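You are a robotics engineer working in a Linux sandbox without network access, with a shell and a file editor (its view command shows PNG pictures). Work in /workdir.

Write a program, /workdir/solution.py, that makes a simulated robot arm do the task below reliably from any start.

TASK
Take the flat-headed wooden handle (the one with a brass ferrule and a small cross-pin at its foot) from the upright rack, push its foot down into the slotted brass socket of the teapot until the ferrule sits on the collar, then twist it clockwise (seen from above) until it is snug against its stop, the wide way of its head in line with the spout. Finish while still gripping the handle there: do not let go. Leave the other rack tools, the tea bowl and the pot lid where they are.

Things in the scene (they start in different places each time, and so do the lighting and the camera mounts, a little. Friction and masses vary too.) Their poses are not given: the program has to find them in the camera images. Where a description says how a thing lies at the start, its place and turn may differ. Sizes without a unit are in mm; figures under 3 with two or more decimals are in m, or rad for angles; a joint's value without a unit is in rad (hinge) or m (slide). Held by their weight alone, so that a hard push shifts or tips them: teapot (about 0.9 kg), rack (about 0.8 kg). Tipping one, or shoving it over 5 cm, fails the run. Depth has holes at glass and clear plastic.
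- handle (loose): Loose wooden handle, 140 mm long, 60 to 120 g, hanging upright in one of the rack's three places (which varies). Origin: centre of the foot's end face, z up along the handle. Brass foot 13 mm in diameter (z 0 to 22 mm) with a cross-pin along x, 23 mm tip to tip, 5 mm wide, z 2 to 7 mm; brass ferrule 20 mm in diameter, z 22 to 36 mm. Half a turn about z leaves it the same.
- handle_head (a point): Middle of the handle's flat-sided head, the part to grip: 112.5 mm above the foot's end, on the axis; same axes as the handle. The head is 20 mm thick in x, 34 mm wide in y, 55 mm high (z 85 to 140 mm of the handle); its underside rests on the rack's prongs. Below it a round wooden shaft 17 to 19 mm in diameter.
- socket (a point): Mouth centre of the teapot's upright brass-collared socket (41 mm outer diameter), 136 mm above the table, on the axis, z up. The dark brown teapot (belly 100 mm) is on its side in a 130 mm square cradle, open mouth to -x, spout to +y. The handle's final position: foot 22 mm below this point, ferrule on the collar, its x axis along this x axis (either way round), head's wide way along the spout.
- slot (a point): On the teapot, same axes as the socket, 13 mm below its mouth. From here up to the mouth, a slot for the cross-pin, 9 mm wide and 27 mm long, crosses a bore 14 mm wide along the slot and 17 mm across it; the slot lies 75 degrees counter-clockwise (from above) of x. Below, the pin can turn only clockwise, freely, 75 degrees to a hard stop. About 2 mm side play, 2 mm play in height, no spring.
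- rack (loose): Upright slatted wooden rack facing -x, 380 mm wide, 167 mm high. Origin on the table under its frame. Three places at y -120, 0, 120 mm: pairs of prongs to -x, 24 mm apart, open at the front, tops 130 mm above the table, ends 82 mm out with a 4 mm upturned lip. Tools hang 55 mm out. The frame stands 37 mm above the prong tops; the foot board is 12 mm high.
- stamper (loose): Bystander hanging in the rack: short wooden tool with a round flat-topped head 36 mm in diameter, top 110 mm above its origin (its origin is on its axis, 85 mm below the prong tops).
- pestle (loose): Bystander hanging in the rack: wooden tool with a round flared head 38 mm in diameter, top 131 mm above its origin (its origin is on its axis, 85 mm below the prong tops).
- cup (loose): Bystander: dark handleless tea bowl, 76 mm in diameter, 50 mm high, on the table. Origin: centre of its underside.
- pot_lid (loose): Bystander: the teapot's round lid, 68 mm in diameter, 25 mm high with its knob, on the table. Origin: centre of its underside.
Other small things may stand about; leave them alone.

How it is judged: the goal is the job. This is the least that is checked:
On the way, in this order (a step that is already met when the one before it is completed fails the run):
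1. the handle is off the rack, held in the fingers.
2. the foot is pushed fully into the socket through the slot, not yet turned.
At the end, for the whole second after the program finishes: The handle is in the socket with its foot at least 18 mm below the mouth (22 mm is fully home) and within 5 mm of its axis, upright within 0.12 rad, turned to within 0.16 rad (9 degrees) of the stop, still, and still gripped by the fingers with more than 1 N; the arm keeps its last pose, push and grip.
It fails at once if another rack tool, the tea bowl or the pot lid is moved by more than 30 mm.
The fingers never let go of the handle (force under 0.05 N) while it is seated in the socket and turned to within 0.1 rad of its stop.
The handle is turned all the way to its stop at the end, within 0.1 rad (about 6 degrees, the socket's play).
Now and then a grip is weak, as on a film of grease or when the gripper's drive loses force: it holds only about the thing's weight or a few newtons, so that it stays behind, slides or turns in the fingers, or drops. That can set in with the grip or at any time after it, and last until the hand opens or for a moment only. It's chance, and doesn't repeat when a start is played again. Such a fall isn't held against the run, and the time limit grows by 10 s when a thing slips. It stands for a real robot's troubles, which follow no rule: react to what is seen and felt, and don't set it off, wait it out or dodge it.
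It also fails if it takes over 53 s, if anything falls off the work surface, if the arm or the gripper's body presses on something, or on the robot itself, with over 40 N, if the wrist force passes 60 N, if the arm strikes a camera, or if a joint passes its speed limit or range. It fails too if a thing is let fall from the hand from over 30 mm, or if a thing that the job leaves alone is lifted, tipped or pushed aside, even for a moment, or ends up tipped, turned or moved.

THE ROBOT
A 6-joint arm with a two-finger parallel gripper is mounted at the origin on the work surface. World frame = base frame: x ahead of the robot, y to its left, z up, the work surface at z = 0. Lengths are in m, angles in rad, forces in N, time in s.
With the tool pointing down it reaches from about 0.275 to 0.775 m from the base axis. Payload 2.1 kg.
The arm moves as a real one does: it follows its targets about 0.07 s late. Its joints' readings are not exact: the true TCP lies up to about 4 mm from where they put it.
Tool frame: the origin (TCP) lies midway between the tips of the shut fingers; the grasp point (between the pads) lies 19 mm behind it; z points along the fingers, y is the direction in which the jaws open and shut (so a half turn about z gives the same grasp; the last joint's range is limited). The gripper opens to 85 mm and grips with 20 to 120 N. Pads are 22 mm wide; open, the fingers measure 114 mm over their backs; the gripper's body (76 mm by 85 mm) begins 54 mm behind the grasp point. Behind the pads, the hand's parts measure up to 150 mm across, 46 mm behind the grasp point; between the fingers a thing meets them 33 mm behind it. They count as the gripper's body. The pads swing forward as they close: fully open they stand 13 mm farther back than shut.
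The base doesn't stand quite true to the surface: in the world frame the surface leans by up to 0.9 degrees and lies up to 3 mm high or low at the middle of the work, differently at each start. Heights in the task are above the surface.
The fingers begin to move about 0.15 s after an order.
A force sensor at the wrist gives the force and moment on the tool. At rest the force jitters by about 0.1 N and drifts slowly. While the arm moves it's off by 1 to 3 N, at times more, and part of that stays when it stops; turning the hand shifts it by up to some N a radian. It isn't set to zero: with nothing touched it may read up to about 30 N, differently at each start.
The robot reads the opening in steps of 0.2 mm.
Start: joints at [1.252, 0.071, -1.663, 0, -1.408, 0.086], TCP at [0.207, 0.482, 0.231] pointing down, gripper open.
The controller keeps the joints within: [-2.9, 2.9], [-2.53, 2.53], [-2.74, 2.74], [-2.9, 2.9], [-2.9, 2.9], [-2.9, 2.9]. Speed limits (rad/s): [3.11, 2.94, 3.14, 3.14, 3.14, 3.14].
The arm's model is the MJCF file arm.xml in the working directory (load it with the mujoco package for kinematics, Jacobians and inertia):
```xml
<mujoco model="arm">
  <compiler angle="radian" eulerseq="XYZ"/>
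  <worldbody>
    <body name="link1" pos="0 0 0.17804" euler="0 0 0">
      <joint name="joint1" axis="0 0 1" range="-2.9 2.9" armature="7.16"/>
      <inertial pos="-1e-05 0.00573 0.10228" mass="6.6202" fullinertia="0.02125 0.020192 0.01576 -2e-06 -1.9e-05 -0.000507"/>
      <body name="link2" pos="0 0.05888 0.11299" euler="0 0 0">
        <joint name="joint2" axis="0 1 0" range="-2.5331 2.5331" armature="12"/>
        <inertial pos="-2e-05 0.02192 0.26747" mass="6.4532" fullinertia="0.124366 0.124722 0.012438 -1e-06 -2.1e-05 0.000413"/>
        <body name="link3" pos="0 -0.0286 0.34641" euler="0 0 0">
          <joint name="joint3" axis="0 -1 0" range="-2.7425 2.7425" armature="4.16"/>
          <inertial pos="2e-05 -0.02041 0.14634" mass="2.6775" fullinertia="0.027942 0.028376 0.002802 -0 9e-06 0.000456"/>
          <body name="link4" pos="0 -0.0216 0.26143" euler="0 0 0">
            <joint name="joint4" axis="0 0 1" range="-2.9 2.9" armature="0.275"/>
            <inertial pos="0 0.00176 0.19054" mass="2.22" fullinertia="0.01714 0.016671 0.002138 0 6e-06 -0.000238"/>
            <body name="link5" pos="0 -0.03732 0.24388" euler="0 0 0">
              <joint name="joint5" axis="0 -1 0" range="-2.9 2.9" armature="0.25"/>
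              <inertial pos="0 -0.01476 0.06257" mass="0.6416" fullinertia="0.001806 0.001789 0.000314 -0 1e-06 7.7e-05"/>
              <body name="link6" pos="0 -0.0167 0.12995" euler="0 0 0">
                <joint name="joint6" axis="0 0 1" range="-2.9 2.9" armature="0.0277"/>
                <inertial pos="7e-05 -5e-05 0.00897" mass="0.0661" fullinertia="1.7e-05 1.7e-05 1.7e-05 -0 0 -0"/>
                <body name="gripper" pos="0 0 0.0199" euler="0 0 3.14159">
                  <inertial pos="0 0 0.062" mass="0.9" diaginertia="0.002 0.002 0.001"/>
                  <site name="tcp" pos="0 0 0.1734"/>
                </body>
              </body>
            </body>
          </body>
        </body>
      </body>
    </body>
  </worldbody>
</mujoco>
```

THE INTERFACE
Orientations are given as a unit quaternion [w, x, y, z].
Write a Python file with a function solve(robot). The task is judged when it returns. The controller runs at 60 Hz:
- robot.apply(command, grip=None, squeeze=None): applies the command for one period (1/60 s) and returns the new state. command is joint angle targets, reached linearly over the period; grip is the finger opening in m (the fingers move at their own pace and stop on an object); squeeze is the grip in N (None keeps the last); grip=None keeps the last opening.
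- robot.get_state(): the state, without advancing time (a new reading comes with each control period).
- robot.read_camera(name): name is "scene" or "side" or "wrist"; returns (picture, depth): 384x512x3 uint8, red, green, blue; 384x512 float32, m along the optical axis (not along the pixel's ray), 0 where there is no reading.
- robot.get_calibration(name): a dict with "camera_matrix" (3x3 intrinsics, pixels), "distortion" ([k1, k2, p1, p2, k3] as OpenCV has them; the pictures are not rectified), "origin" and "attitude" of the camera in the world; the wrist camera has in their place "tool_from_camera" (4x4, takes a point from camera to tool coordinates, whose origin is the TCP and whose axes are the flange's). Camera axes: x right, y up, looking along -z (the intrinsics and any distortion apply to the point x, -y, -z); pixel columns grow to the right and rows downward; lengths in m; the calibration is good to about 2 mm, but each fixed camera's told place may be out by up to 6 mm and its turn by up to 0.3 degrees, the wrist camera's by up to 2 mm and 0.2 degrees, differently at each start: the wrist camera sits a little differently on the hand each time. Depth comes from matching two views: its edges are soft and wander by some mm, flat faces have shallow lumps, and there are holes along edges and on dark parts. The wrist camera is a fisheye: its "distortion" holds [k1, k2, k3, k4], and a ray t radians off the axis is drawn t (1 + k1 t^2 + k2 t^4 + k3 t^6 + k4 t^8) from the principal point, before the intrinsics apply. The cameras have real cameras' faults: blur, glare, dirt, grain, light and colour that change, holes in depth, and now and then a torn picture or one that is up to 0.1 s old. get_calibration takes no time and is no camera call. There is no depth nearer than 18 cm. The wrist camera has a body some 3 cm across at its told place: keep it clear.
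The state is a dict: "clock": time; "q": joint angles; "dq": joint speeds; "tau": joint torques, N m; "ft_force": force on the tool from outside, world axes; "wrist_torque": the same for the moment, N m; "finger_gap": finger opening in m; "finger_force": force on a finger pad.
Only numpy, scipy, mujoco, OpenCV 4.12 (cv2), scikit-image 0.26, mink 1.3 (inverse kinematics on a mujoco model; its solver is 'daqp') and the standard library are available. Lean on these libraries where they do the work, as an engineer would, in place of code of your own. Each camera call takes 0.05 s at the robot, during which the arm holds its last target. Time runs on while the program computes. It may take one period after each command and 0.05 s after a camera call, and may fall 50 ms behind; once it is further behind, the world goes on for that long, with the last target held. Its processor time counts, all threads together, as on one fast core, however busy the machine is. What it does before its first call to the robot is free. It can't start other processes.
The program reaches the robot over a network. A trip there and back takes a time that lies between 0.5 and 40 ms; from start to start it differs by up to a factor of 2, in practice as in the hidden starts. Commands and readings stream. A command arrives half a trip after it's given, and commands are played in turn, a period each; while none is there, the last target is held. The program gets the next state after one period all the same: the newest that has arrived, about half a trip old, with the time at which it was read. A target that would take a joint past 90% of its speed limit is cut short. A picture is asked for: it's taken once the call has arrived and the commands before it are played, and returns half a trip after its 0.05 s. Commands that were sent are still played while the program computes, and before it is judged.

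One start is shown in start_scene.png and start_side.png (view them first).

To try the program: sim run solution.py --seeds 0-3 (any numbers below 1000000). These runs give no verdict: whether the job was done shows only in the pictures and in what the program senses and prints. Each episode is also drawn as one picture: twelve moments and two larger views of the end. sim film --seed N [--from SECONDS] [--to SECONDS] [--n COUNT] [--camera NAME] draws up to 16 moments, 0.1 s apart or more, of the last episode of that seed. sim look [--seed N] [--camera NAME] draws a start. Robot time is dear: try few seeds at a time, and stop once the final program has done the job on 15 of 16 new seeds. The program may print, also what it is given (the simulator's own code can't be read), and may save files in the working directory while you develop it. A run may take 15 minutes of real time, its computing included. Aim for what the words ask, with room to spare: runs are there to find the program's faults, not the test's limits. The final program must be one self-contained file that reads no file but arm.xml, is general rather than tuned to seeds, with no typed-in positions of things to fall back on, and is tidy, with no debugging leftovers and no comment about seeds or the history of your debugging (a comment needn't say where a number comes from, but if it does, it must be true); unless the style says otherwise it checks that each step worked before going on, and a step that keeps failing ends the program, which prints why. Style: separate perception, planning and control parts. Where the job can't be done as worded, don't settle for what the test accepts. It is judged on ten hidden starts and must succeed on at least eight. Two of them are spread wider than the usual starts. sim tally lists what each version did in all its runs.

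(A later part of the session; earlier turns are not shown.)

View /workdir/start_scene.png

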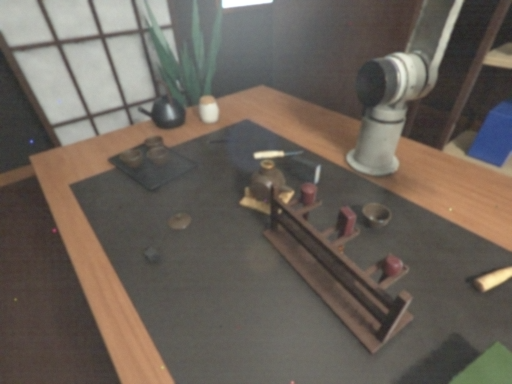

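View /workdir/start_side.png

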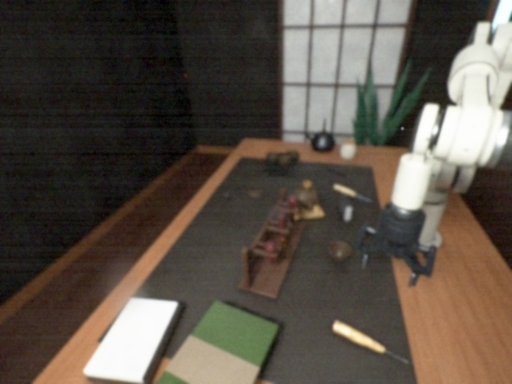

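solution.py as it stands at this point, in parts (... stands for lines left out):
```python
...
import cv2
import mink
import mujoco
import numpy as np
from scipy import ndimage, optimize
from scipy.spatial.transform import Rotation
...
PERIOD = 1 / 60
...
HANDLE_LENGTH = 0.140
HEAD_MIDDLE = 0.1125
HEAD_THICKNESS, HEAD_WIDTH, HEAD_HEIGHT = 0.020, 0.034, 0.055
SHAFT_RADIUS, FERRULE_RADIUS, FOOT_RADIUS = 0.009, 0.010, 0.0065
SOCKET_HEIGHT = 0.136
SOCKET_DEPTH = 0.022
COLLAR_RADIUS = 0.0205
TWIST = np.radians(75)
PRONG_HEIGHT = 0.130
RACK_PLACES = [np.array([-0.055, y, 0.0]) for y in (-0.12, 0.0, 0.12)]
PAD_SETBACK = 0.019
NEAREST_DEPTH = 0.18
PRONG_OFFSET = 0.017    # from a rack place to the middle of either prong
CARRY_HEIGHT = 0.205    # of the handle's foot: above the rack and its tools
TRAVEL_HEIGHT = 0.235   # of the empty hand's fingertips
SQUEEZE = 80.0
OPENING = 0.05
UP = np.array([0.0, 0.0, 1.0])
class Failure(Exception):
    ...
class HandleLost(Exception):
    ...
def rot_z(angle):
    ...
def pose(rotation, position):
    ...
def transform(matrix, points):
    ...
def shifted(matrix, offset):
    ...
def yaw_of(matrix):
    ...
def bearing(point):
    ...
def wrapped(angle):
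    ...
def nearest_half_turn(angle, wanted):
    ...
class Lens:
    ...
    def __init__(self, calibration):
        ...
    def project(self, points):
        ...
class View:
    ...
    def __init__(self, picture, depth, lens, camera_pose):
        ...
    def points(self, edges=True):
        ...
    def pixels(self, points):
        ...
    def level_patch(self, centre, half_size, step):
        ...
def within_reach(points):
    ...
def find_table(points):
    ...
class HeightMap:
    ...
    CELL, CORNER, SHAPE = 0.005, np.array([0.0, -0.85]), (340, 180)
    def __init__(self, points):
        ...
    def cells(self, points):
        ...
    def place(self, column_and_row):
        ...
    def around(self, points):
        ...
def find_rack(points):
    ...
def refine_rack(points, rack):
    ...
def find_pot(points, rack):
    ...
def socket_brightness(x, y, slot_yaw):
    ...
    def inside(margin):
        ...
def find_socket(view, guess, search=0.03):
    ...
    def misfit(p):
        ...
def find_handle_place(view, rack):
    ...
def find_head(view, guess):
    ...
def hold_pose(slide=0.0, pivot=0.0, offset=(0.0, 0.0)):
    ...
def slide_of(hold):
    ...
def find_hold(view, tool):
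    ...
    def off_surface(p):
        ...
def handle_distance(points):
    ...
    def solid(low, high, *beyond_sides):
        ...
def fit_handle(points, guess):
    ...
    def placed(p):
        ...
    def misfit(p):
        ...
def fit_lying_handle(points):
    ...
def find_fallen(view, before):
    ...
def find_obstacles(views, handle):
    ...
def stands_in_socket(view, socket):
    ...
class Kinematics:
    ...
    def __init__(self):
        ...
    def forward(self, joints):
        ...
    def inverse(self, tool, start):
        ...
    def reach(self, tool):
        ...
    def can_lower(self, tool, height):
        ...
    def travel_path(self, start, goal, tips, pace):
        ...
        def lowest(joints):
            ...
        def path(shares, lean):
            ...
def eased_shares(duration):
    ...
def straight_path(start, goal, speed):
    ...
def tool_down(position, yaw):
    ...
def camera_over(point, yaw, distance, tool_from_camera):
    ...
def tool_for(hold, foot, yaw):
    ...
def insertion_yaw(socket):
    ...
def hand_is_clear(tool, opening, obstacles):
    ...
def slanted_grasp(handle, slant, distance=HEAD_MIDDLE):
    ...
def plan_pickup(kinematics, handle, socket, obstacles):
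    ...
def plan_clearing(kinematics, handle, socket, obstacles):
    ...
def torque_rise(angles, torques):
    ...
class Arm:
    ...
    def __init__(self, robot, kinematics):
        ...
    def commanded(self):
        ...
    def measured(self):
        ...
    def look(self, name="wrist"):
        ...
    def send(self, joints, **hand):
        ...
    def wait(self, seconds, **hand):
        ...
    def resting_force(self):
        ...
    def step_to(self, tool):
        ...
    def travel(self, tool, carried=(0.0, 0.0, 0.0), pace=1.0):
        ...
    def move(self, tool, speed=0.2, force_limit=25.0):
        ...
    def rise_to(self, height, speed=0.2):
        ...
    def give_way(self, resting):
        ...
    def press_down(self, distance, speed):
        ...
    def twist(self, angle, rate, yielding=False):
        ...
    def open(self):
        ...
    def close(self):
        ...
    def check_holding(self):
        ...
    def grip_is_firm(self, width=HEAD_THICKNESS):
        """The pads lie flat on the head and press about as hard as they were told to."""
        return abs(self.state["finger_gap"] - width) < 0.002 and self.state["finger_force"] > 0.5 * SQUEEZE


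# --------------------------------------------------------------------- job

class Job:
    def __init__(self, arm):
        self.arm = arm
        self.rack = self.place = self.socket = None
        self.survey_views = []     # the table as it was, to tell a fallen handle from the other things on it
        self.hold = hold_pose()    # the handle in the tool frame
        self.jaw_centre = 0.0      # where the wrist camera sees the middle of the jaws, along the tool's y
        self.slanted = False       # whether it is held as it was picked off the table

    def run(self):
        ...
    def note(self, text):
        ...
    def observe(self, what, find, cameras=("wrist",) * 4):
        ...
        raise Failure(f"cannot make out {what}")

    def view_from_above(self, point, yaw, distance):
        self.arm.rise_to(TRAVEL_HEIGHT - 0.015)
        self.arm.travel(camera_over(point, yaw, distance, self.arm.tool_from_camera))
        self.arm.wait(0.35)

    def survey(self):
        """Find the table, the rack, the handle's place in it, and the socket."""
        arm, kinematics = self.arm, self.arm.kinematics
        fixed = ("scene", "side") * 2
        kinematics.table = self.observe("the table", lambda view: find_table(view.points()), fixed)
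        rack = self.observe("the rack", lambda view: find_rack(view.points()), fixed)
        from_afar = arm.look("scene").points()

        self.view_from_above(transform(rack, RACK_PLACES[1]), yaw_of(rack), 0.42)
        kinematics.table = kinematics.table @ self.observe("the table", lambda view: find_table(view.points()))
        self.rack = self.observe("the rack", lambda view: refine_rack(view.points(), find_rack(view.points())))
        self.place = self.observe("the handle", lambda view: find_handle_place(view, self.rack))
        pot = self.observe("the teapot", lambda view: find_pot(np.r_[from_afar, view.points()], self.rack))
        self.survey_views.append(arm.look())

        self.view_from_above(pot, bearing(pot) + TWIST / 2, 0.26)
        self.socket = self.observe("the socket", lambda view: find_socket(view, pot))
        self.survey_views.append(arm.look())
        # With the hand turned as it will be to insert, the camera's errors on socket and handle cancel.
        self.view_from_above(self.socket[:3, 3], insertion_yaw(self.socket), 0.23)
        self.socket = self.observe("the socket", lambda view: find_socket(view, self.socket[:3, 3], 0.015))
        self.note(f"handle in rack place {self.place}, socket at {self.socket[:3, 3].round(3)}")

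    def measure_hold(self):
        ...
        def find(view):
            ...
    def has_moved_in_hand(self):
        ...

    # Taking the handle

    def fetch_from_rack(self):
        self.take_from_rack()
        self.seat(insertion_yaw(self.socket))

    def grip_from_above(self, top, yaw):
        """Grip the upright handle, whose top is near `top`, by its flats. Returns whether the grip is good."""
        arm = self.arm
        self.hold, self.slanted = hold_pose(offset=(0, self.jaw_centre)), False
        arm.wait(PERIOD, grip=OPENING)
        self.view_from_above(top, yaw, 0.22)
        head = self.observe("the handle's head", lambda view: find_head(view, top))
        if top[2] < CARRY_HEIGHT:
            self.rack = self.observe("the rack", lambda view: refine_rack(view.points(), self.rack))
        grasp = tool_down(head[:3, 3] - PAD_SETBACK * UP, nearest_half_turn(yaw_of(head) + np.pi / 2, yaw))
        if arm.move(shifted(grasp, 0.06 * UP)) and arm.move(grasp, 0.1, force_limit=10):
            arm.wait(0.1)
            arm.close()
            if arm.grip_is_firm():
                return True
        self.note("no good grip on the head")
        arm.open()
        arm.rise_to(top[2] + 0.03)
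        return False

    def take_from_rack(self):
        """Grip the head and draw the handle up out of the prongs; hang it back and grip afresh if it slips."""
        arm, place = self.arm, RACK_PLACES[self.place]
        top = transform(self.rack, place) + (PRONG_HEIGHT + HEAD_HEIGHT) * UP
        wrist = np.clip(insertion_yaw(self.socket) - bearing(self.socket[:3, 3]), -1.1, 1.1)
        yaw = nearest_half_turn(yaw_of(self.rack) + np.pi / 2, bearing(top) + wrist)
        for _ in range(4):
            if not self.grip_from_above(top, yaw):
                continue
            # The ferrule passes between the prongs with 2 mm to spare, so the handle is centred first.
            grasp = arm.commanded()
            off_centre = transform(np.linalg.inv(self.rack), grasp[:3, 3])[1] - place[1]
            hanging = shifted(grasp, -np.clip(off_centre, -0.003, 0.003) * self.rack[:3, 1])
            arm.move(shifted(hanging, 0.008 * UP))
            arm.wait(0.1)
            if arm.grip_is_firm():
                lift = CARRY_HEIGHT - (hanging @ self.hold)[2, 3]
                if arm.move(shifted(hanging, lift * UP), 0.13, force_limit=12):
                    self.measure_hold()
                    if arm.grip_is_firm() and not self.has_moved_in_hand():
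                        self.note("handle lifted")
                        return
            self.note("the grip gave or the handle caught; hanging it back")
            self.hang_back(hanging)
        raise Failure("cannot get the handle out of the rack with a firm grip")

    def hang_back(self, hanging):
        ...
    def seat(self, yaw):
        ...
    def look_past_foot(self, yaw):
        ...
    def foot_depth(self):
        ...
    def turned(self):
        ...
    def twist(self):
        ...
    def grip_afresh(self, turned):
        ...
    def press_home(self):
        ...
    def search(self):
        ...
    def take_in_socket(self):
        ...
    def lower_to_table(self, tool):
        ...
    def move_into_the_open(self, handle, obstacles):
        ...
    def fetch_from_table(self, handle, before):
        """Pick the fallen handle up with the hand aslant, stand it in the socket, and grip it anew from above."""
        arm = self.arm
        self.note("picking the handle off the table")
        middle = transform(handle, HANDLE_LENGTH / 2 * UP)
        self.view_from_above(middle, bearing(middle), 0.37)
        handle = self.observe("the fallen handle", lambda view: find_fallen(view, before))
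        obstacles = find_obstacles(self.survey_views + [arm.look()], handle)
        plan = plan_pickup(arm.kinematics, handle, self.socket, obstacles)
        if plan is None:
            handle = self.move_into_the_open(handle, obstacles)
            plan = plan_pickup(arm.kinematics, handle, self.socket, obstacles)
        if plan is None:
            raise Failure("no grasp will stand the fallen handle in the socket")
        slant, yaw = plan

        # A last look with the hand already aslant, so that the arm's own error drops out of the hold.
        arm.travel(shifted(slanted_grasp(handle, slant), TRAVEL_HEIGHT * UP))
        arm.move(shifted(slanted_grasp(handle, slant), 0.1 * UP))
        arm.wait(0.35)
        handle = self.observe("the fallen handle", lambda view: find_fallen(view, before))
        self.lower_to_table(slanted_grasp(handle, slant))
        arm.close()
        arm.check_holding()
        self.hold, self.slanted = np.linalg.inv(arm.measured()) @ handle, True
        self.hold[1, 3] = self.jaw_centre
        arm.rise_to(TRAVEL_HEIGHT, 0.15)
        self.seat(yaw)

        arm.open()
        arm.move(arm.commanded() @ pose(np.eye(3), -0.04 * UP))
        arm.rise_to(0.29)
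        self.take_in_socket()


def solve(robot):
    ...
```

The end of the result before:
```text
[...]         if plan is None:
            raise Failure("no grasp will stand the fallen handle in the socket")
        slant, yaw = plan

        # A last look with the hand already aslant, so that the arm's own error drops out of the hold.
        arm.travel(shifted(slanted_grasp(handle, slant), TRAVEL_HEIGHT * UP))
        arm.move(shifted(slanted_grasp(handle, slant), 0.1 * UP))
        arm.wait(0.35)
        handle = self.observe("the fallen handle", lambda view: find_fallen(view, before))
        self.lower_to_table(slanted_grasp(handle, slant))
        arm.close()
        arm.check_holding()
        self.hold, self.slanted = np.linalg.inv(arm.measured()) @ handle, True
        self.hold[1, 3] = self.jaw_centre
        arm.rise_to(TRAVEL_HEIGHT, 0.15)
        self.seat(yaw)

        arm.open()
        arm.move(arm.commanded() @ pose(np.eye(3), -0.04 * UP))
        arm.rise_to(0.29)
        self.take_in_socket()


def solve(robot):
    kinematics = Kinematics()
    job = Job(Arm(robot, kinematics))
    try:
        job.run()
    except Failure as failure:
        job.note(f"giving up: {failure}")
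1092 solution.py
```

```bash
cd /workdir; python - <<'E'
s=open('solution.py').read()
def rep(a,b):
    global s
    assert s.count(a)==1,(s.count(a),a); s=s.replace(a,b)
rep('''    def survey(self):''','''    def inspect(self, what, find, point, yaw, distance):
        """Observe from above `point`, and from a little to either side if glare or dirt spoils that view."""
        for aside in (0.0, 0.025, -0.025):
            self.view_from_above(point + aside * rot_z(yaw)[:, 1], yaw, distance)
            for _ in range(2):
                found = find(self.arm.look())
                if found is not None:
                    return found
        raise Failure(f"cannot make out {what}")

    def survey(self):''')
rep('''        self.view_from_above(pot, bearing(pot) + TWIST / 2, 0.26)
        self.socket = self.observe("the socket", lambda view: find_socket(view, pot))
''','''        socket = self.inspect("the socket", lambda view: find_socket(view, pot), pot, bearing(pot) + TWIST / 2, 0.26)
''')
rep('''        self.view_from_above(self.socket[:3, 3], insertion_yaw(self.socket), 0.23)
        self.socket = self.observe("the socket", lambda view: find_socket(view, self.socket[:3, 3], 0.015))
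''','''        self.socket = self.inspect("the socket", lambda view: find_socket(view, socket[:3, 3], 0.015),
                                   socket[:3, 3], insertion_yaw(socket), 0.23)
''')
rep('''        self.view_from_above(top, yaw, 0.22)
        head = self.observe("the handle's head", lambda view: find_head(view, top))
        if top[2] < CARRY_HEIGHT:
            self.rack = self.observe("the rack", lambda view: refine_rack(view.points(), self.rack))
''','''        head = self.inspect("the handle's head", lambda view: find_head(view, top), top, yaw, 0.22)
        if in_rack:    # seen from the same spot, head and prongs share the same errors
            self.rack = self.observe("the rack", lambda view: refine_rack(view.points(), self.rack))
''')
rep("def grip_from_above(self, top, yaw):","def grip_from_above(self, top, yaw, in_rack=False):")
rep("self.grip_from_above(top, yaw):","self.grip_from_above(top, yaw, in_rack=True):")
rep('''        self.view_from_above(middle, bearing(middle), 0.37)
        handle = self.observe("the fallen handle", lambda view: find_fallen(view, before))
''','''        handle = self.inspect("the fallen handle", lambda view: find_fallen(view, before),
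                              middle, bearing(middle), 0.37)
''')
rep('''class Job:
    def''','''class Job:
    """The steps of the task, each checked before the next, and what is known of the scene."""

    def''')
open('solution.py','w').write(s)
E
grep -o '^def [a-z_]*' solution.py | sort | uniq -d; sed -n '1,420p' solution.py; sim run solution.py --seeds 100-107
```

```text
"""Take the flat-headed handle from the rack, seat it in the teapot's socket and twist it to its stop.

Parts: geometry helpers, perception (pictures to poses), planning (poses to joint targets),
control (motions, guarded by force), and the job that strings them together.
Unless said otherwise, poses are in the table frame: the base frame tilted onto the work surface.
The handle's frame here has its origin at the foot, z along it and x the wide way of its head.
The socket's frame here has its origin at the mouth and x along the slot.
"""
import cv2
import mink
import mujoco
import numpy as np
from scipy import ndimage, optimize
from scipy.spatial.transform import Rotation

cv2.setNumThreads(1)

PERIOD = 1 / 60

# Dimensions from the task description (m, rad).
HANDLE_LENGTH = 0.140
HEAD_MIDDLE = 0.1125
HEAD_THICKNESS, HEAD_WIDTH, HEAD_HEIGHT = 0.020, 0.034, 0.055
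SHAFT_RADIUS, FERRULE_RADIUS, FOOT_RADIUS = 0.009, 0.010, 0.0065
SOCKET_HEIGHT = 0.136
SOCKET_DEPTH = 0.022
COLLAR_RADIUS = 0.0205
TWIST = np.radians(75)
PRONG_HEIGHT = 0.130
RACK_PLACES = [np.array([-0.055, y, 0.0]) for y in (-0.12, 0.0, 0.12)]
PAD_SETBACK = 0.019
NEAREST_DEPTH = 0.18

PRONG_OFFSET = 0.017    # from a rack place to the middle of either prong
CARRY_HEIGHT = 0.205    # of the handle's foot: above the rack and its tools
TRAVEL_HEIGHT = 0.235   # of the empty hand's fingertips
SQUEEZE = 80.0
OPENING = 0.05
UP = np.array([0.0, 0.0, 1.0])


class Failure(Exception):
    """A step cannot be done; the message says why."""


class HandleLost(Exception):
    """The handle is no longer in the fingers."""


# ---------------------------------------------------------------- geometry

def rot_z(angle):
    return Rotation.from_rotvec(angle * UP).as_matrix()


def pose(rotation, position):
    matrix = np.eye(4)
    matrix[:3, :3], matrix[:3, 3] = rotation, position
    return matrix


def transform(matrix, points):
    return np.asarray(points) @ matrix[:3, :3].T + matrix[:3, 3]


def shifted(matrix, offset):
    return pose(matrix[:3, :3], matrix[:3, 3] + offset)


def yaw_of(matrix):
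    return np.arctan2(matrix[1, 0], matrix[0, 0])


def bearing(point):
    return np.arctan2(point[1], point[0])


def wrapped(angle):
    return (angle + np.pi) % (2 * np.pi) - np.pi


def nearest_half_turn(angle, wanted):
    """The angle, give or take half turns, that lies nearest to `wanted`."""
    return wanted + (angle - wanted + np.pi / 2) % np.pi - np.pi / 2


# -------------------------------------------------------------- perception

class Lens:
    """A camera's projection, pinhole or fisheye. Camera axes: x right, y up, looking along -z."""

    def __init__(self, calibration):
        self.matrix = np.asarray(calibration["camera_matrix"], float)
        self.distortion = np.asarray(calibration["distortion"], float)
        self.fisheye = len(self.distortion) == 4
        pixels = np.mgrid[:384, :512][::-1].reshape(2, -1).T[:, None].astype(float)
        undistort = cv2.fisheye.undistortPoints if self.fisheye else cv2.undistortPoints
        flat = undistort(np.ascontiguousarray(pixels), self.matrix, self.distortion).reshape(384, 512, 2)
        self.rays = np.dstack([flat[..., 0], -flat[..., 1], -np.ones((384, 512))])

    def project(self, points):
        project = cv2.fisheye.projectPoints if self.fisheye else cv2.projectPoints
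        ahead = (points * [1, -1, -1]).reshape(1, -1, 3)
        pixels = project(ahead, np.zeros(3), np.zeros(3), self.matrix, self.distortion)[0]
        return pixels.reshape(points.shape[:-1] + (2,))


class View:
    """A picture and its depth, with the pose of the camera that took them."""

    def __init__(self, picture, depth, lens, camera_pose):
        self.picture, self.depth, self.lens, self.camera_pose = picture, depth, lens, camera_pose

    def points(self, edges=True):
        """The points seen, with or without those along steps in depth, which may float in mid-air."""
        seen = self.depth > 0
        if not edges:
            seen &= cv2.morphologyEx(self.depth, cv2.MORPH_GRADIENT, np.ones((3, 3), np.uint8)) < 0.02
        return transform(self.camera_pose, self.lens.rays[seen] * self.depth[seen, None])

    def pixels(self, points):
        return self.lens.project(transform(np.linalg.inv(self.camera_pose), points))

    def level_patch(self, centre, half_size, step):
        """The picture redrawn on the level plane through `centre`; rows run along y, columns along x."""
        count = int(round(half_size / step))
        y, x = np.mgrid[-count:count + 1, -count:count + 1] * step
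        pixels = self.pixels(centre + np.dstack([x, y, np.zeros_like(x)]))
        return cv2.remap(self.picture, pixels.astype(np.float32), None, cv2.INTER_LINEAR).astype(np.float32)


def within_reach(points):
    radius = np.hypot(points[:, 0], points[:, 1])
    return points[(radius > 0.2) & (radius < 0.85) & (points[:, 0] > 0.1)]


def find_table(points):
    """Pose of the work surface in the frame of `points`, where it must lie near z = 0."""
    points = within_reach(points[::7])
    plane = np.zeros(3)
    for tolerance in (0.03, 0.012, 0.006, 0.003, 0.003):
        terms = np.c_[points[:, :2], np.ones(len(points))]
        near = np.abs(terms @ plane - points[:, 2]) < tolerance
        if near.sum() < 300:
            return None
        plane = np.linalg.lstsq(terms[near], points[near, 2], rcond=None)[0]
    return pose(Rotation.from_rotvec([plane[1], -plane[0], 0]).as_matrix(), plane[2] * UP)


class HeightMap:
    """Greatest height seen over each cell of a grid on the table (rows along y, columns along x)."""

    CELL, CORNER, SHAPE = 0.005, np.array([0.0, -0.85]), (340, 180)

    def __init__(self, points):
        self.heights = np.zeros(self.SHAPE, np.float32)
        np.maximum.at(self.heights, self.cells(points), points[:, 2].astype(np.float32))

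    def cells(self, points):
        column, row = np.round((points[:, :2] - self.CORNER) / self.CELL).astype(int).T
        return row.clip(0, self.SHAPE[0] - 1), column.clip(0, self.SHAPE[1] - 1)

    def place(self, column_and_row):
        return self.CORNER + np.array(column_and_row) * self.CELL

    def around(self, points):
        """Greatest height in and next to each point's cell."""
        return ndimage.maximum_filter(self.heights, 3)[self.cells(points)]


def find_rack(points):
    """Rough pose of the rack: its plan (rail and prongs) matched to whatever stands about as high as its prongs."""
    points = within_reach(points)
    grid = HeightMap(points[(points[:, 2] > 0.115) & (points[:, 2] < 0.195)])
    tall = (grid.heights > 0).astype(np.float32)
    if not tall.any():
        return None
    left, low, width, height = cv2.boundingRect(tall.astype(np.uint8))
    tall = tall[low:low + height, left:left + width]
    y, x = np.mgrid[-44:45, -44:45] * grid.CELL
    best_score, best = 0.3, None
    for yaw in np.radians(np.arange(-72, 73, 3)):
        out, along = x * np.cos(yaw) + y * np.sin(yaw), y * np.cos(yaw) - x * np.sin(yaw)
        plan = (np.abs(out) < 0.009) & (np.abs(along) < 0.19)
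        for place in RACK_PLACES:
            plan |= (out < 0) & (out > -0.08) & (np.abs(along - place[1]) < 0.022)
        surround = (out > -0.1) & (out < 0.04) & (np.abs(along) < 0.21)
        kernel = np.where(plan, 1.0, -0.5 * surround) / plan.sum()
        scores = cv2.filter2D(tall, -1, kernel.astype(np.float32), borderType=cv2.BORDER_CONSTANT)
        _, score, _, (column, row) = cv2.minMaxLoc(scores)
        if score > best_score:
            best_score, best = score, pose(rot_z(yaw), [*grid.place((left + column, low + row)), 0])
    return best


def refine_rack(points, rack):
    """The rack's pose, fitted to the tops of its rail and prongs."""
    if rack is None:
        return None
    tops = points[np.abs(points[:, 2] - PRONG_HEIGHT) < 0.004]
    prongs = np.array([place[1] + side * PRONG_OFFSET for place in RACK_PLACES for side in (-1, 1)])
    for tolerance in (0.016, 0.010, 0.009):
        out, along, _ = transform(np.linalg.inv(rack), tops).T
        beside = along - prongs[np.abs(along[:, None] - prongs).argmin(axis=1)]
        on_prong = (out > -0.08) & (out < -0.02) & (np.abs(beside) < tolerance)
        on_rail = (np.abs(out) < tolerance + 0.003) & (np.abs(along) < 0.165) & (np.abs(beside) > 0.012)
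        if min(on_prong.sum(), on_rail.sum()) < 50:
            return None
        zero, one = np.zeros_like(out), np.ones_like(out)
        terms = np.r_[np.c_[zero, one, out][on_prong], np.c_[one, zero, -along][on_rail]]
        x, y, yaw = np.linalg.lstsq(terms, np.r_[beside[on_prong], out[on_rail]], rcond=None)[0]
        rack = rack @ pose(rot_z(yaw), [x, y, 0])
    return rack


def find_pot(points, rack):
    """Rough place of the socket's mouth: the top of the collar-high mound that is not the rack."""
    points = within_reach(points)
    out, along, _ = transform(np.linalg.inv(rack), points).T
    points = points[~((out > -0.095) & (out < 0.025) & (np.abs(along) < 0.205))]
    grid = HeightMap(points)
    collar_high = np.abs(grid.heights - SOCKET_HEIGHT) < 0.012
    mound = 1.0 * (grid.heights > 0.085) - 4.0 * (grid.heights > 0.16)
    scores = ndimage.gaussian_filter(mound, 0.025 / grid.CELL) * ndimage.binary_dilation(collar_high, iterations=3)
    _, score, _, where = cv2.minMaxLoc(scores)
    near = points[np.linalg.norm(points[:, :2] - grid.place(where), axis=1) < 0.05]
    top = near[np.abs(near[:, 2] - SOCKET_HEIGHT) < 0.012]
    if score < 0.1 or len(top) < 10:
        return None
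    return np.array([*np.median(top[:, :2], axis=0), SOCKET_HEIGHT])


def socket_brightness(x, y, slot_yaw):
    """The socket as seen from above: 1 on the brass, 0 in the hole and beside the collar, with soft edges."""
    def inside(margin):
        return 0.5 + 0.5 * np.tanh(margin / 0.0007)

    along = np.abs(x * np.cos(slot_yaw) + y * np.sin(slot_yaw))
    across = np.abs(y * np.cos(slot_yaw) - x * np.sin(slot_yaw))
    radius = np.hypot(x, y)
    slot = np.minimum(0.0045 - across, 0.0145 - radius)
    bore = np.minimum(0.0085 - across, 0.007 - along)
    return inside(COLLAR_RADIUS - radius) * inside(-np.maximum(slot, bore))


def find_socket(view, guess, search=0.03):
    """Centre of the socket's mouth and the direction of its slot, looked for round `guess`."""
    points = view.points()
    near = np.linalg.norm(points[:, :2] - guess[:2], axis=1) < search + COLLAR_RADIUS
    collar = points[near & (np.abs(points[:, 2] - guess[2]) < 0.008), 2]
    if len(collar) < 50:
        return None
    centre = np.array([*guess[:2], np.percentile(collar, 70)])

    step = 0.001
    patch = view.level_patch(centre, search + 0.023, step)[..., :2].mean(axis=2)
    y, x = np.mgrid[-23:24, -23:24] * step
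    mask = (np.hypot(x, y) < 0.023).astype(np.float32)
    matches = []
    for yaw in np.radians(np.arange(0, 180, 7.5)):
        scores = cv2.matchTemplate(patch, socket_brightness(x, y, yaw).astype(np.float32),
                                   cv2.TM_CCOEFF_NORMED, mask=mask)
        _, score, _, where = cv2.minMaxLoc(np.nan_to_num(scores, posinf=0, neginf=0))
        matches.append((score, where, yaw))
    _, where, yaw = max(matches)
    centre[:2] += np.array(where) * step - search

    step = 0.0005
    y, x = np.mgrid[-46:47, -46:47] * step
    disc = np.hypot(x, y) < 0.023
    seen = view.level_patch(centre, 0.023, step)[..., :2].mean(axis=2)[disc]
    x, y = x[disc], y[disc]

    def misfit(p):
        return p[3] * socket_brightness(x - p[0], y - p[1], p[2]) + p[4] - seen

    fit = optimize.least_squares(misfit, [0, 0, yaw, np.ptp(seen), seen.min()], x_scale=[1e-3, 1e-3, 0.1, 50, 50])
    explained = 1 - np.var(fit.fun) / max(np.var(seen), 1.0)
    if explained < 0.5 or fit.x[3] <= 0:
        return None
    return pose(rot_z(fit.x[2]), centre + [*fit.x[:2], 0])


def find_handle_place(view, rack):
    """Index of the rack place whose tool stands as high as the handle does (the others are 9 and 30 mm lower)."""
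    points = transform(np.linalg.inv(rack), view.points())
    tops = []
    for place in RACK_PLACES:
        near = np.all(np.abs(points[:, :2] - place[:2]) < [0.035, 0.03], axis=1)
        heights = points[near & (points[:, 2] > PRONG_HEIGHT + 0.012) & (points[:, 2] < 0.21), 2]
        tops.append(np.percentile(heights, 85) if len(heights) > 40 else 0.0)
    index = int(np.argmax(tops))
    return index if tops[index] > PRONG_HEIGHT + HEAD_HEIGHT - 0.005 else None


def find_head(view, guess):
    """Pose of the middle of the upright handle's head (x across its flats); `guess` is near its top face."""
    points = view.points()
    near = np.linalg.norm(points[:, :2] - guess[:2], axis=1) < 0.04
    points = points[near & (np.abs(points[:, 2] - guess[2]) < 0.012)]
    if len(points) < 100:
        return None
    top = points[np.abs(points[:, 2] - np.percentile(points[:, 2], 70)) < 0.004]
    centre = np.array([*top[:, :2].mean(axis=0), np.median(top[:, 2])])
    variances, axes = np.linalg.eigh(np.cov(top[:, :2].T))
    sides = np.sqrt(12 * variances)
    yaw = np.arctan2(axes[1, 0], axes[0, 0])
    if np.abs(sides - [HEAD_THICKNESS, HEAD_WIDTH]).max() > 0.007:
        return None
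    return pose(rot_z(yaw), centre - HEAD_HEIGHT / 2 * UP)


def hold_pose(slide=0.0, pivot=0.0, offset=(0.0, 0.0)):
    """The handle in the tool frame, gripped from above by its flats.

    `slide` is how far it has slid out of the fingers, `pivot` how far it has swung about the pads.
    """
    rotation = Rotation.from_rotvec([0, pivot, 0]).as_matrix() @ np.diag([1.0, -1.0, -1.0])
    return pose(rotation, np.array([*offset, -PAD_SETBACK]) - (HEAD_MIDDLE + slide) * rotation[:, 2])


def slide_of(hold):
    return np.linalg.norm(hold[:3, 3] + PAD_SETBACK * UP) - HEAD_MIDDLE


def find_hold(view, tool):
    """How the handle sits in the fingers, as a hold_pose, or None if it is not made out."""
    view = View(view.picture, view.depth, view.lens, np.linalg.inv(tool) @ view.camera_pose)

    # Probes (distance from the axis, height) along the side that faces the camera, then past the foot's end.
    spans = [(HEAD_WIDTH / 2, 0.085, 0.097), (SHAFT_RADIUS, 0.026, 0.064),
             (FOOT_RADIUS, 0.001, 0.011), (FOOT_RADIUS, -0.016, -0.004)]
    probes = np.array([[radius, 0, z] for radius, low, high in spans for z in np.arange(low, high, 0.0015)])
    slides, pivots = np.arange(-0.02, 0.04, 0.001), np.radians(np.arange(-30, 30.1, 0.5))
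    trials = np.array([transform(hold_pose(0, pivot), probes - slides[:, None, None] * UP) for pivot in pivots])
    expected = -transform(np.linalg.inv(view.camera_pose), trials)[..., 2]
    column, row = np.moveaxis(np.round(view.pixels(trials)).astype(int), -1, 0)
    seen = view.depth[row.clip(0, 383), column.clip(0, 511)]
    misfit = np.minimum(np.abs(seen - expected) / np.where(probes[:, 2] > 0.02, 0.008, 0.02), 1)
    misfit = np.where(seen > 0, misfit, np.where(expected < NEAREST_DEPTH, 0, 0.7))
    misfit = np.where(probes[:, 2] < 0, (seen > 0) & (seen < expected + 0.005), misfit).mean(axis=2)
    best = np.unravel_index(misfit.argmin(), misfit.shape)
    if misfit[best] > 0.45:
        return None
    pivot = pivots[best[0]]
    slide = slides[best[1]] + 0.003    # depth eats into outlines, which makes the handle look shorter

    points = view.points()
    local = transform(np.linalg.inv(hold_pose(slide, pivot)), points)
    shaft = points[(local[:, 2] > 0.026) & (local[:, 2] < 0.064) & (np.hypot(local[:, 0], local[:, 1]) < 0.014)
                   & (local[:, 0] > 0.003)]
    if len(shaft) < 40:
        return None

    def off_surface(p):
        x, y, z = transform(np.linalg.inv(hold_pose(slide, p[0], p[1:])), shaft).T
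        radius = np.interp(z, [0.033, 0.039, 0.064], [FERRULE_RADIUS, 0.0085, SHAFT_RADIUS])
        return np.r_[np.hypot(x, y) - radius, 4 * p[1]]

    fit = optimize.least_squares(off_surface, [pivot, 0, 0], loss="soft_l1", f_scale=0.001, x_scale=[10, 1, 1])
    return hold_pose(slide, fit.x[0], fit.x[1:])


def handle_distance(points):
    """Signed distance from points in the handle's frame to its surface."""
    x, y, z = np.abs(points[:, 0]), np.abs(points[:, 1]), points[:, 2]
    radius = np.hypot(x, y)

    def solid(low, high, *beyond_sides):
        beyond = np.array([np.maximum(low - z, z - high), *beyond_sides])
        return np.linalg.norm(np.maximum(beyond, 0), axis=0) + np.minimum(beyond.max(axis=0), 0)

    return np.min([solid(0.085, HANDLE_LENGTH, x - HEAD_WIDTH / 2, y - HEAD_THICKNESS / 2),
                   solid(0.025, 0.1, radius - SHAFT_RADIUS),
                   solid(0.022, 0.036, radius - FERRULE_RADIUS),
                   solid(0.0, 0.03, radius - FOOT_RADIUS),
                   solid(0.002, 0.007, x - 0.0025, y - 0.0115)], axis=0)


def fit_handle(points, guess):
    """The handle's pose that fits `points` best near `guess`, and the share of them that lie on it."""
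    points = points[::1 + len(points) // 500]

    def placed(p):
        return guess @ pose(Rotation.from_rotvec(p[3:]).as_matrix(), p[:3])

    def misfit(p):
        stiffness = np.repeat([0.2, 0.01], 3)
        return np.r_[handle_distance(transform(np.linalg.inv(placed(p)), points)), stiffness * p]

    fit = optimize.least_squares(misfit, np.zeros(6), loss="cauchy", f_scale=0.0015, max_nfev=25,
                                 x_scale=np.repeat([0.001, 0.02], 3))
    return placed(fit.x), np.mean(np.abs(fit.fun[:-6]) < 0.002)


def fit_lying_handle(points):
    """Pose of a handle, lying flat or on edge, that accounts for `points`; or None."""
    centre = points.mean(axis=0)
    axis = np.r_[np.linalg.svd((points - centre)[:, :2], full_matrices=False)[2][0], 0]
    if not 0.08 < np.ptp(points @ axis) < 0.22:
        return None
    fits = []
    for along in (axis, -axis):
        foot = centre + (np.percentile((points - centre) @ along, 99) - HANDLE_LENGTH) * along
        for wide_way, height in ((np.cross(UP, along), HEAD_THICKNESS / 2), (UP, HEAD_WIDTH / 2)):
            lying = pose(np.c_[wide_way, np.cross(along, wide_way), along], [*foot[:2], height])
            fits.append(fit_handle(points, lying))
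    handle, share = max(fits, key=lambda fit: fit[1])
    return handle if share > 0.7 else None


def find_fallen(view, before):
    """Pose of the handle lying on the table, sought among the low things that the height map `before` lacks."""
    points = within_reach(view.points(edges=False))
    points = points[(points[:, 2] > 0.007) & (points[:, 2] < 0.06)]
    points = points[points[:, 2] > before.around(points) + 0.004]
    grid = HeightMap(points)
    patch = ndimage.label(ndimage.binary_dilation(grid.heights > 0))[0][grid.cells(points)]
    sizes = np.bincount(patch)
    for label in np.argsort(-sizes)[:3]:
seed 100: ran (21.09 s, 1.5 s of it while the program computed)
  peaks (forces smoothed over 0.04 s; joint_speed as a share of its limit): {'wrist_N': 11.78, 'joint_speed': 0.74}
  printed:
      5.5 s  handle in rack place 0, socket at [ 0.42  -0.166  0.135]
     10.7 s  handle lifted
     15.7 s  handle seated
     19.8 s  done: snug against the stop after 76 degrees
seed 101: ran (21.17 s, 1.27 s of it while the program computed)
  peaks (forces smoothed over 0.04 s; joint_speed as a share of its limit): {'wrist_N': 11.12, 'joint_speed': 0.75}
  printed:
      4.8 s  handle in rack place 0, socket at [ 0.629 -0.145  0.134]
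     10.2 s  handle lifted
     15.7 s  handle seated
     19.9 s  done: snug against the stop after 77 degrees
seed 102: ran (21.58 s, 1.42 s of it while the program computed)
  peaks (forces smoothed over 0.04 s; joint_speed as a share of its limit): {'wrist_N': 13.29, 'joint_speed': 0.75}
  printed:
      5.4 s  handle in rack place 0, socket at [ 0.412 -0.16   0.134]
     10.6 s  handle lifted
     16.0 s  handle seated
     20.3 s  done: snug against the stop after 78 degrees
seed 103: ran (20.71 s, 1.32 s of it while the program computed)
  peaks (forces smoothed over 0.04 s; joint_speed as a share of its limit): {'wrist_N': 13.49, 'joint_speed': 0.65}
  printed:
      4.9 s  handle in rack place 0, socket at [ 0.498 -0.207  0.133]
      9.9 s  handle lifted
     15.2 s  handle seated
     19.4 s  done: snug against the stop after 77 degrees
seed 104: ran (21.7 s, 1.5 s of it while the program computed)
  peaks (forces smoothed over 0.04 s; joint_speed as a share of its limit): {'wrist_N': 9.67, 'joint_speed': 0.75}
  printed:
      5.5 s  handle in rack place 1, socket at [ 0.61  -0.256  0.133]
     10.9 s  handle lifted
     16.3 s  handle seated
     20.4 s  done: snug against the stop after 76 degrees
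seed 105: ran (22.33 s, 1.49 s of it while the program computed)
  peaks (forces smoothed over 0.04 s; joint_speed as a share of its limit): {'wrist_N': 11.51, 'joint_speed': 0.74}
  printed:
      5.1 s  handle in rack place 1, socket at [ 0.578 -0.247  0.135]
     10.0 s  handle lifted
     15.2 s  handle seated
     15.2 s  the handle slips in the fingers; gripping it afresh
     21.0 s  done: snug against the stop after 76 degrees
seed 106: ran (23.17 s, 1.35 s of it while the program computed)
  peaks (forces smoothed over 0.04 s; joint_speed as a share of its limit): {'wrist_N': 9.77, 'joint_speed': 0.7}
  printed:
      5.2 s  handle in rack place 2, socket at [ 0.577 -0.296  0.135]
     10.4 s  handle lifted
     16.0 s  handle seated
     16.0 s  the handle slips in the fingers; gripping it afresh
     21.9 s  done: snug against the stop after 77 degrees
seed 107: ran (20.84 s, 1.27 s of it while the program computed)
  peaks (forces smoothed over 0.04 s; joint_speed as a share of its limit): {'wrist_N': 10.28, 'joint_speed': 0.74}
  printed:
      4.8 s  handle in rack place 1, socket at [ 0.626 -0.2    0.135]
     10.1 s  handle lifted
     15.3 s  handle seated
     19.5 s  done: snug against the stop after 77 degrees
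seed 100 drawn, picture: /workdir/pics/film_51_100.png
seed 101 drawn, picture: /workdir/pics/film_51_101.png
seed 102 drawn, picture: /workdir/pics/film_51_102.png
seed 103 drawn, picture: /workdir/pics/film_51_103.png
seed 104 drawn, picture: /workdir/pics/film_51_104.png
seed 105 drawn, picture: /workdir/pics/film_51_105.png
seed 106 drawn, picture: /workdir/pics/film_51_106.png
seed 107 drawn, picture: /workdir/pics/film_51_107.png
8 run
```

```bash
cd /workdir; sim run solution.py --seeds 108-115 | grep -v -e drawn -e printed -e "rack place"; python - <<'E'
import cv2,glob,numpy as np
fs=[sorted(glob.glob(f'/workdir/pics/film_*_{s}.png'))[-1] for s in range(100,116)]
ims=[cv2.imread(f) for f in fs]
def cell(im,s):
    w=cv2.resize(im[800:980,210:390],(250,250),interpolation=cv2.INTER_CUBIC)
    a=cv2.resize(im[40:225,50:300],(250,185));b=cv2.resize(im[490:675,950:1200],(250,185))
    sd=cv2.resize(im[800:1050,800:1050],(250,250))
    c=np.vstack([np.hstack([w,sd]),np.hstack([a,b])]);cv2.putText(c,str(s),(5,20),0,.7,(0,255,255),2);return c
C=[cell(im,100+i) for i,im in enumerate(ims)]
cv2.imwrite('/workdir/a.png',np.vstack([np.hstack(C[i:i+4]) for i in range(0,16,4)]))
E
```

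View /workdir/a.png

```text
seed 108: ran (21.72 s, 1.34 s of it while the program computed)
  peaks (forces smoothed over 0.04 s; joint_speed as a share of its limit): {'wrist_N': 12.8, 'joint_speed': 0.75}
     10.7 s  handle lifted
     16.2 s  handle seated
     20.4 s  done: snug against the stop after 77 degrees
seed 109: ran (21.49 s, 1.42 s of it while the program computed)
  peaks (forces smoothed over 0.04 s; joint_speed as a share of its limit): {'wrist_N': 13.61, 'joint_speed': 0.75}
     10.2 s  handle lifted
     16.0 s  handle seated
     20.2 s  done: snug against the stop after 77 degrees
seed 110: ran (21.38 s, 1.61 s of it while the program computed)
  peaks (forces smoothed over 0.04 s; joint_speed as a share of its limit): {'wrist_N': 11.21, 'joint_speed': 0.75}
     10.6 s  handle lifted
     16.0 s  handle seated
     20.1 s  done: snug against the stop after 76 degrees
seed 111: ran (21.77 s, 1.5 s of it while the program computed)
  peaks (forces smoothed over 0.04 s; joint_speed as a share of its limit): {'wrist_N': 11.45, 'joint_speed': 0.52}
     10.3 s  handle lifted
     16.4 s  handle seated
     20.5 s  done: snug against the stop after 76 degrees
seed 112: ran (21.38 s, 1.06 s of it while the program computed)
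  peaks (forces smoothed over 0.04 s; joint_speed as a share of its limit): {'wrist_N': 9.95, 'joint_speed': 0.74}
     10.6 s  handle lifted
     15.9 s  handle seated
     20.1 s  done: snug against the stop after 77 degrees
seed 113: ran (21.6 s, 1.56 s of it while the program computed)
  peaks (forces smoothed over 0.04 s; joint_speed as a share of its limit): {'wrist_N': 13.9, 'joint_speed': 0.66}
     10.3 s  handle lifted
     16.0 s  handle seated
     20.3 s  done: snug against the stop after 78 degrees
seed 114: ran (23.75 s, 1.91 s of it while the program computed)
  peaks (forces smoothed over 0.04 s; joint_speed as a share of its limit): {'wrist_N': 11.89, 'joint_speed': 0.52}
     10.9 s  handle lifted
     16.5 s  handle seated
     16.5 s  the handle slips in the fingers; gripping it afresh
     22.4 s  done: snug against the stop after 77 degrees
seed 115: ran (21.13 s, 1.65 s of it while the program computed)
  peaks (forces smoothed over 0.04 s; joint_speed as a share of its limit): {'wrist_N': 13.32, 'joint_speed': 0.75}
     10.4 s  handle lifted
     15.6 s  handle seated
     19.8 s  done: snug against the stop after 78 degrees
8 run
```

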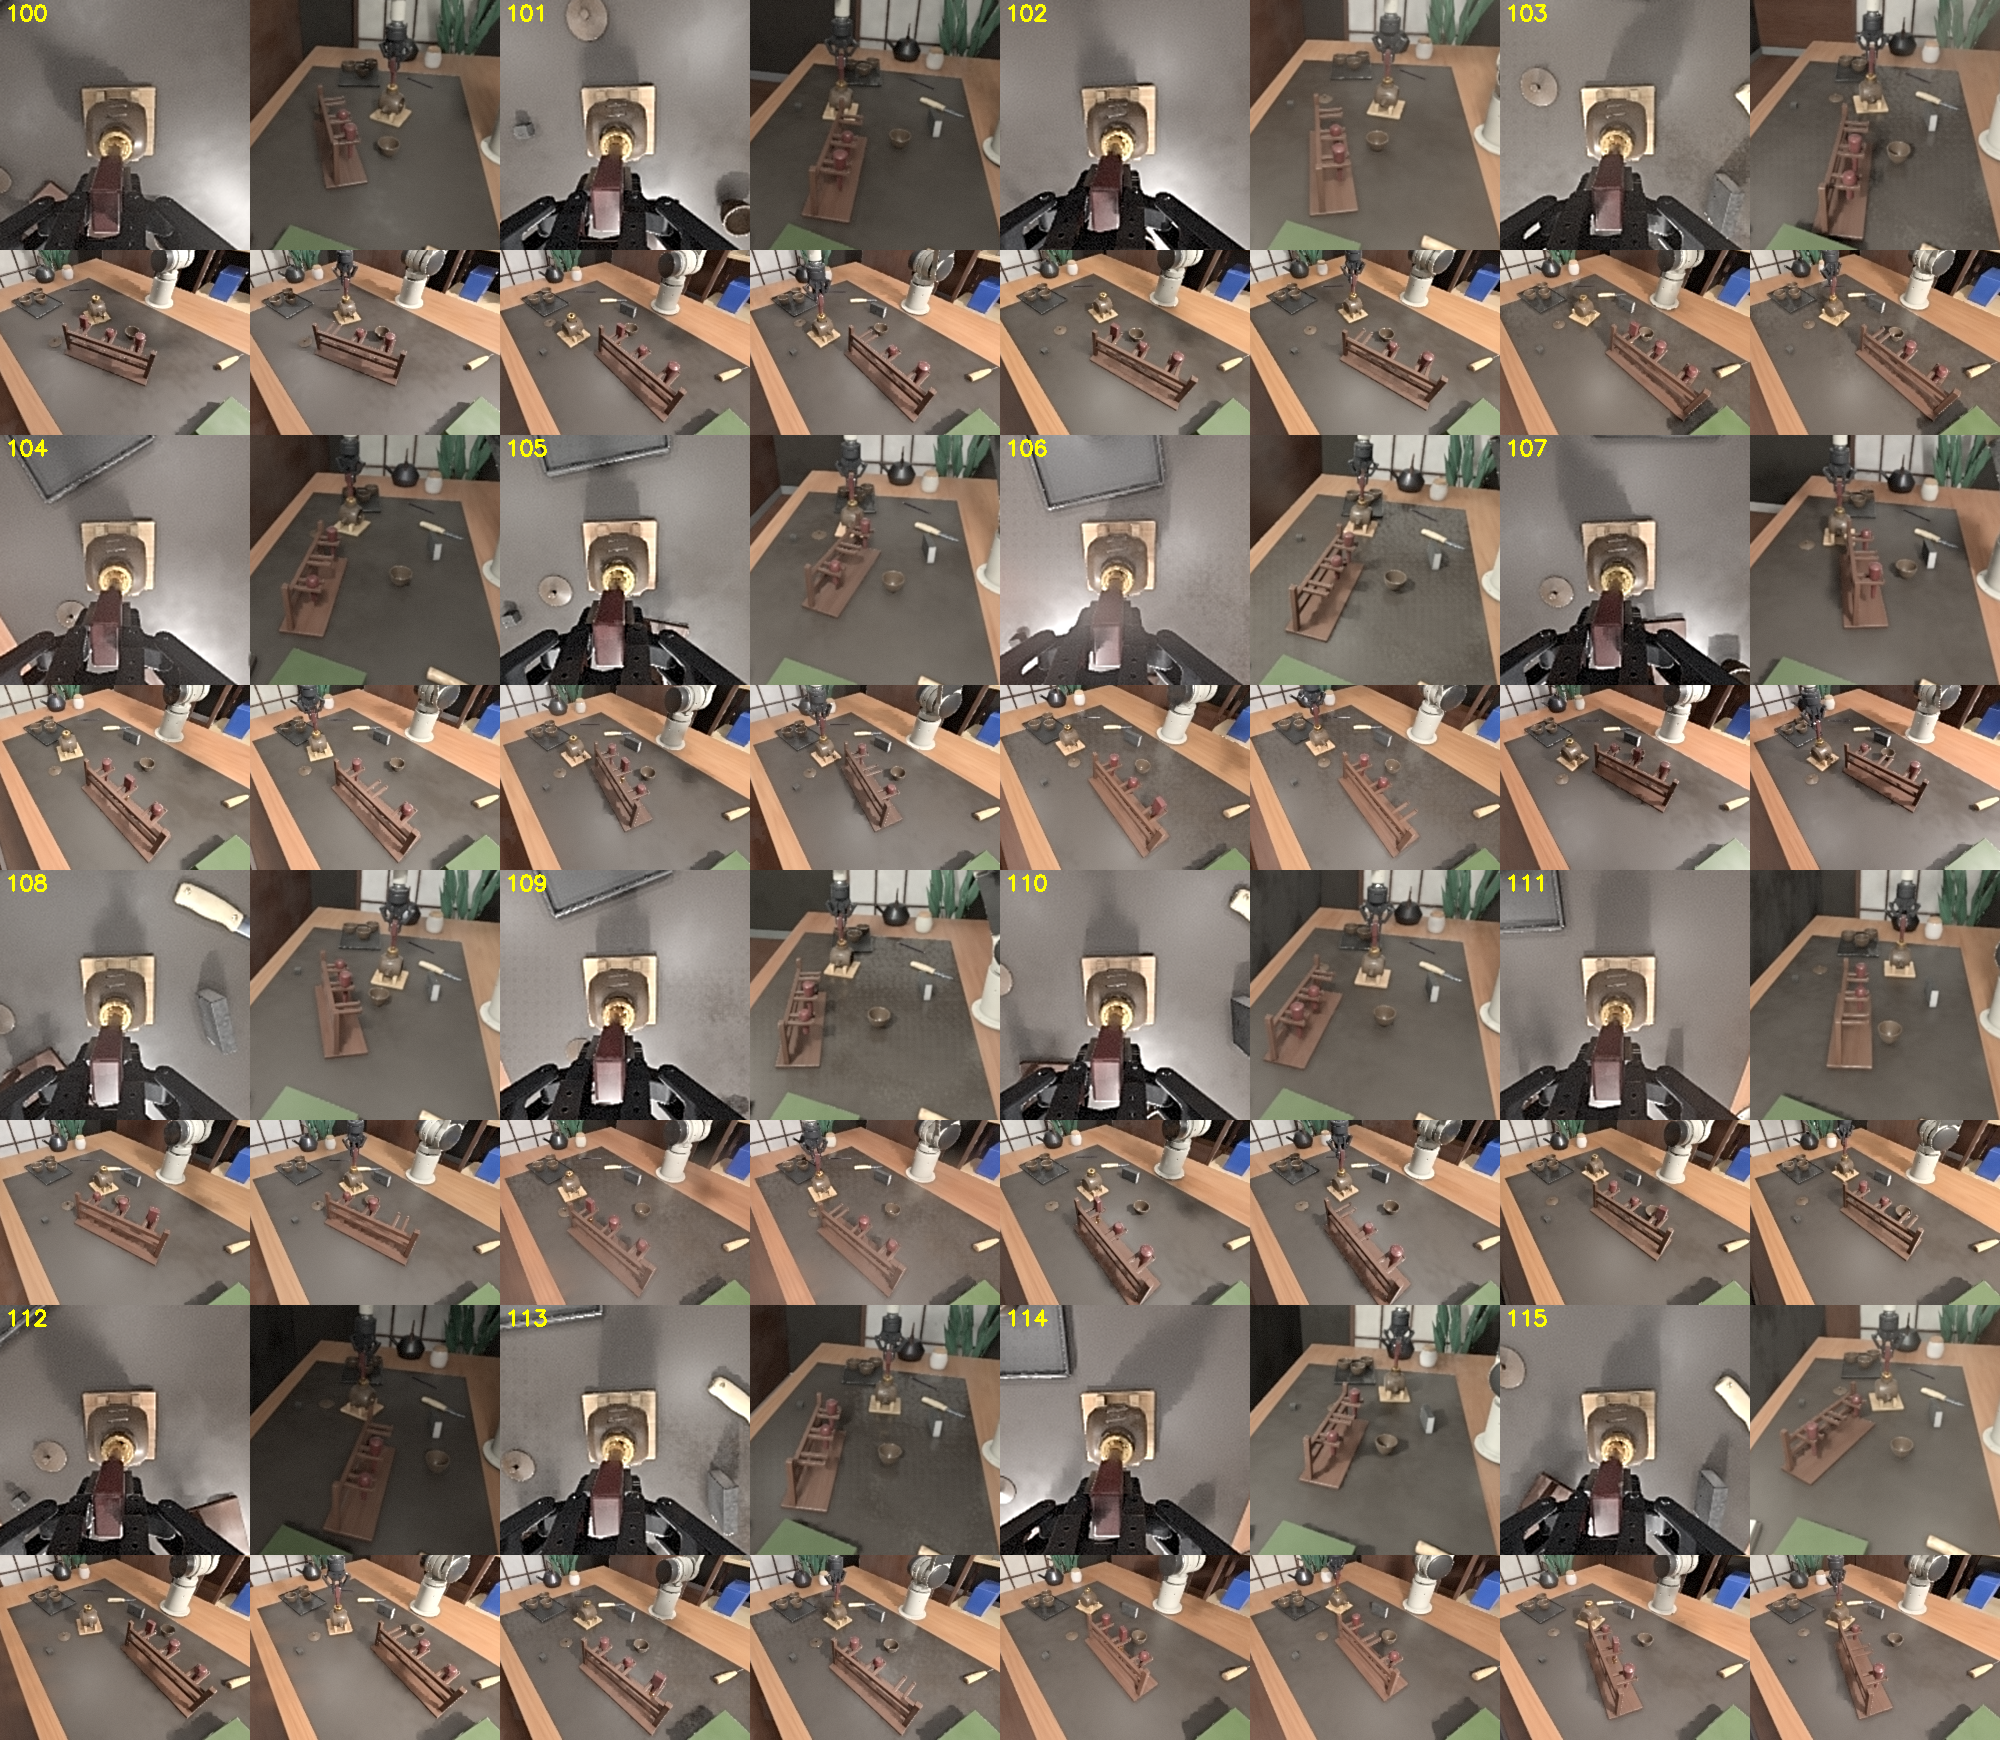

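```bash
cd /workdir; sim tally | tail -25; mkdir -p dev; mv $(ls *.py *.sh a.png b.png | grep -v '^solution.py$') data old dev/; rm -rf __pycache__; grep -n -i -E 'seed|debug|DEV|todo|open\(.+\)' solution.py; ls
```

```text
version 1, cap.py: 4 runs, on seeds 0-3; peak wrist force 0 N, highest fall 0 mm, largest shift of a thing to be left alone 0 mm
version 2, r.py: 4 runs, on seeds 0-3; peak wrist force 1 N, highest fall 0 mm, largest shift of a thing to be left alone 0 mm
version 3, r.py: 3 runs, on seeds 0-2; peak wrist force 9 N, highest fall 0 mm, largest shift of a thing to be left alone 0 mm
version 4, r.py: 8 runs, on seeds 3-10; peak wrist force 18 N, highest fall 0 mm, largest shift of a thing to be left alone 0 mm
version 5, r.py: 4 runs, on seeds 10-13; peak wrist force 13 N, highest fall 0 mm, largest shift of a thing to be left alone 0 mm
version 6, r.py: 4 runs, on seeds 6-9; peak wrist force 12 N, highest fall 122 mm, largest shift of a thing to be left alone 0 mm
version 7, r.py: 3 runs, on seeds 6-8; peak wrist force 3 N, highest fall 164 mm, largest shift of a thing to be left alone 0 mm
version 8, r.py: 3 runs, on seeds 6,8,14; peak wrist force 5 N, highest fall 98 mm, largest shift of a thing to be left alone 0 mm
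version 9, r.py: 6 runs, on seeds 7-8,10-12,14; peak wrist force 16 N, highest fall 98 mm, largest shift of a thing to be left alone 12 mm
version 10, r.py: 4 runs, on seeds 8,10-12; peak wrist force 16 N, highest fall 0 mm, largest shift of a thing to be left alone 0 mm
version 11, solution.py as it stands: 16 runs, on seeds 100-115; peak wrist force 14 N, highest fall 0 mm, largest shift of a thing to be left alone 0 mm
733:    def open(self):
1042:    def move_into_the_open(self, handle, obstacles):
1071:            handle = self.move_into_the_open(handle, obstacles)
arm.xml
dev
pics
solution.py
start_scene.png
start_side.png
```

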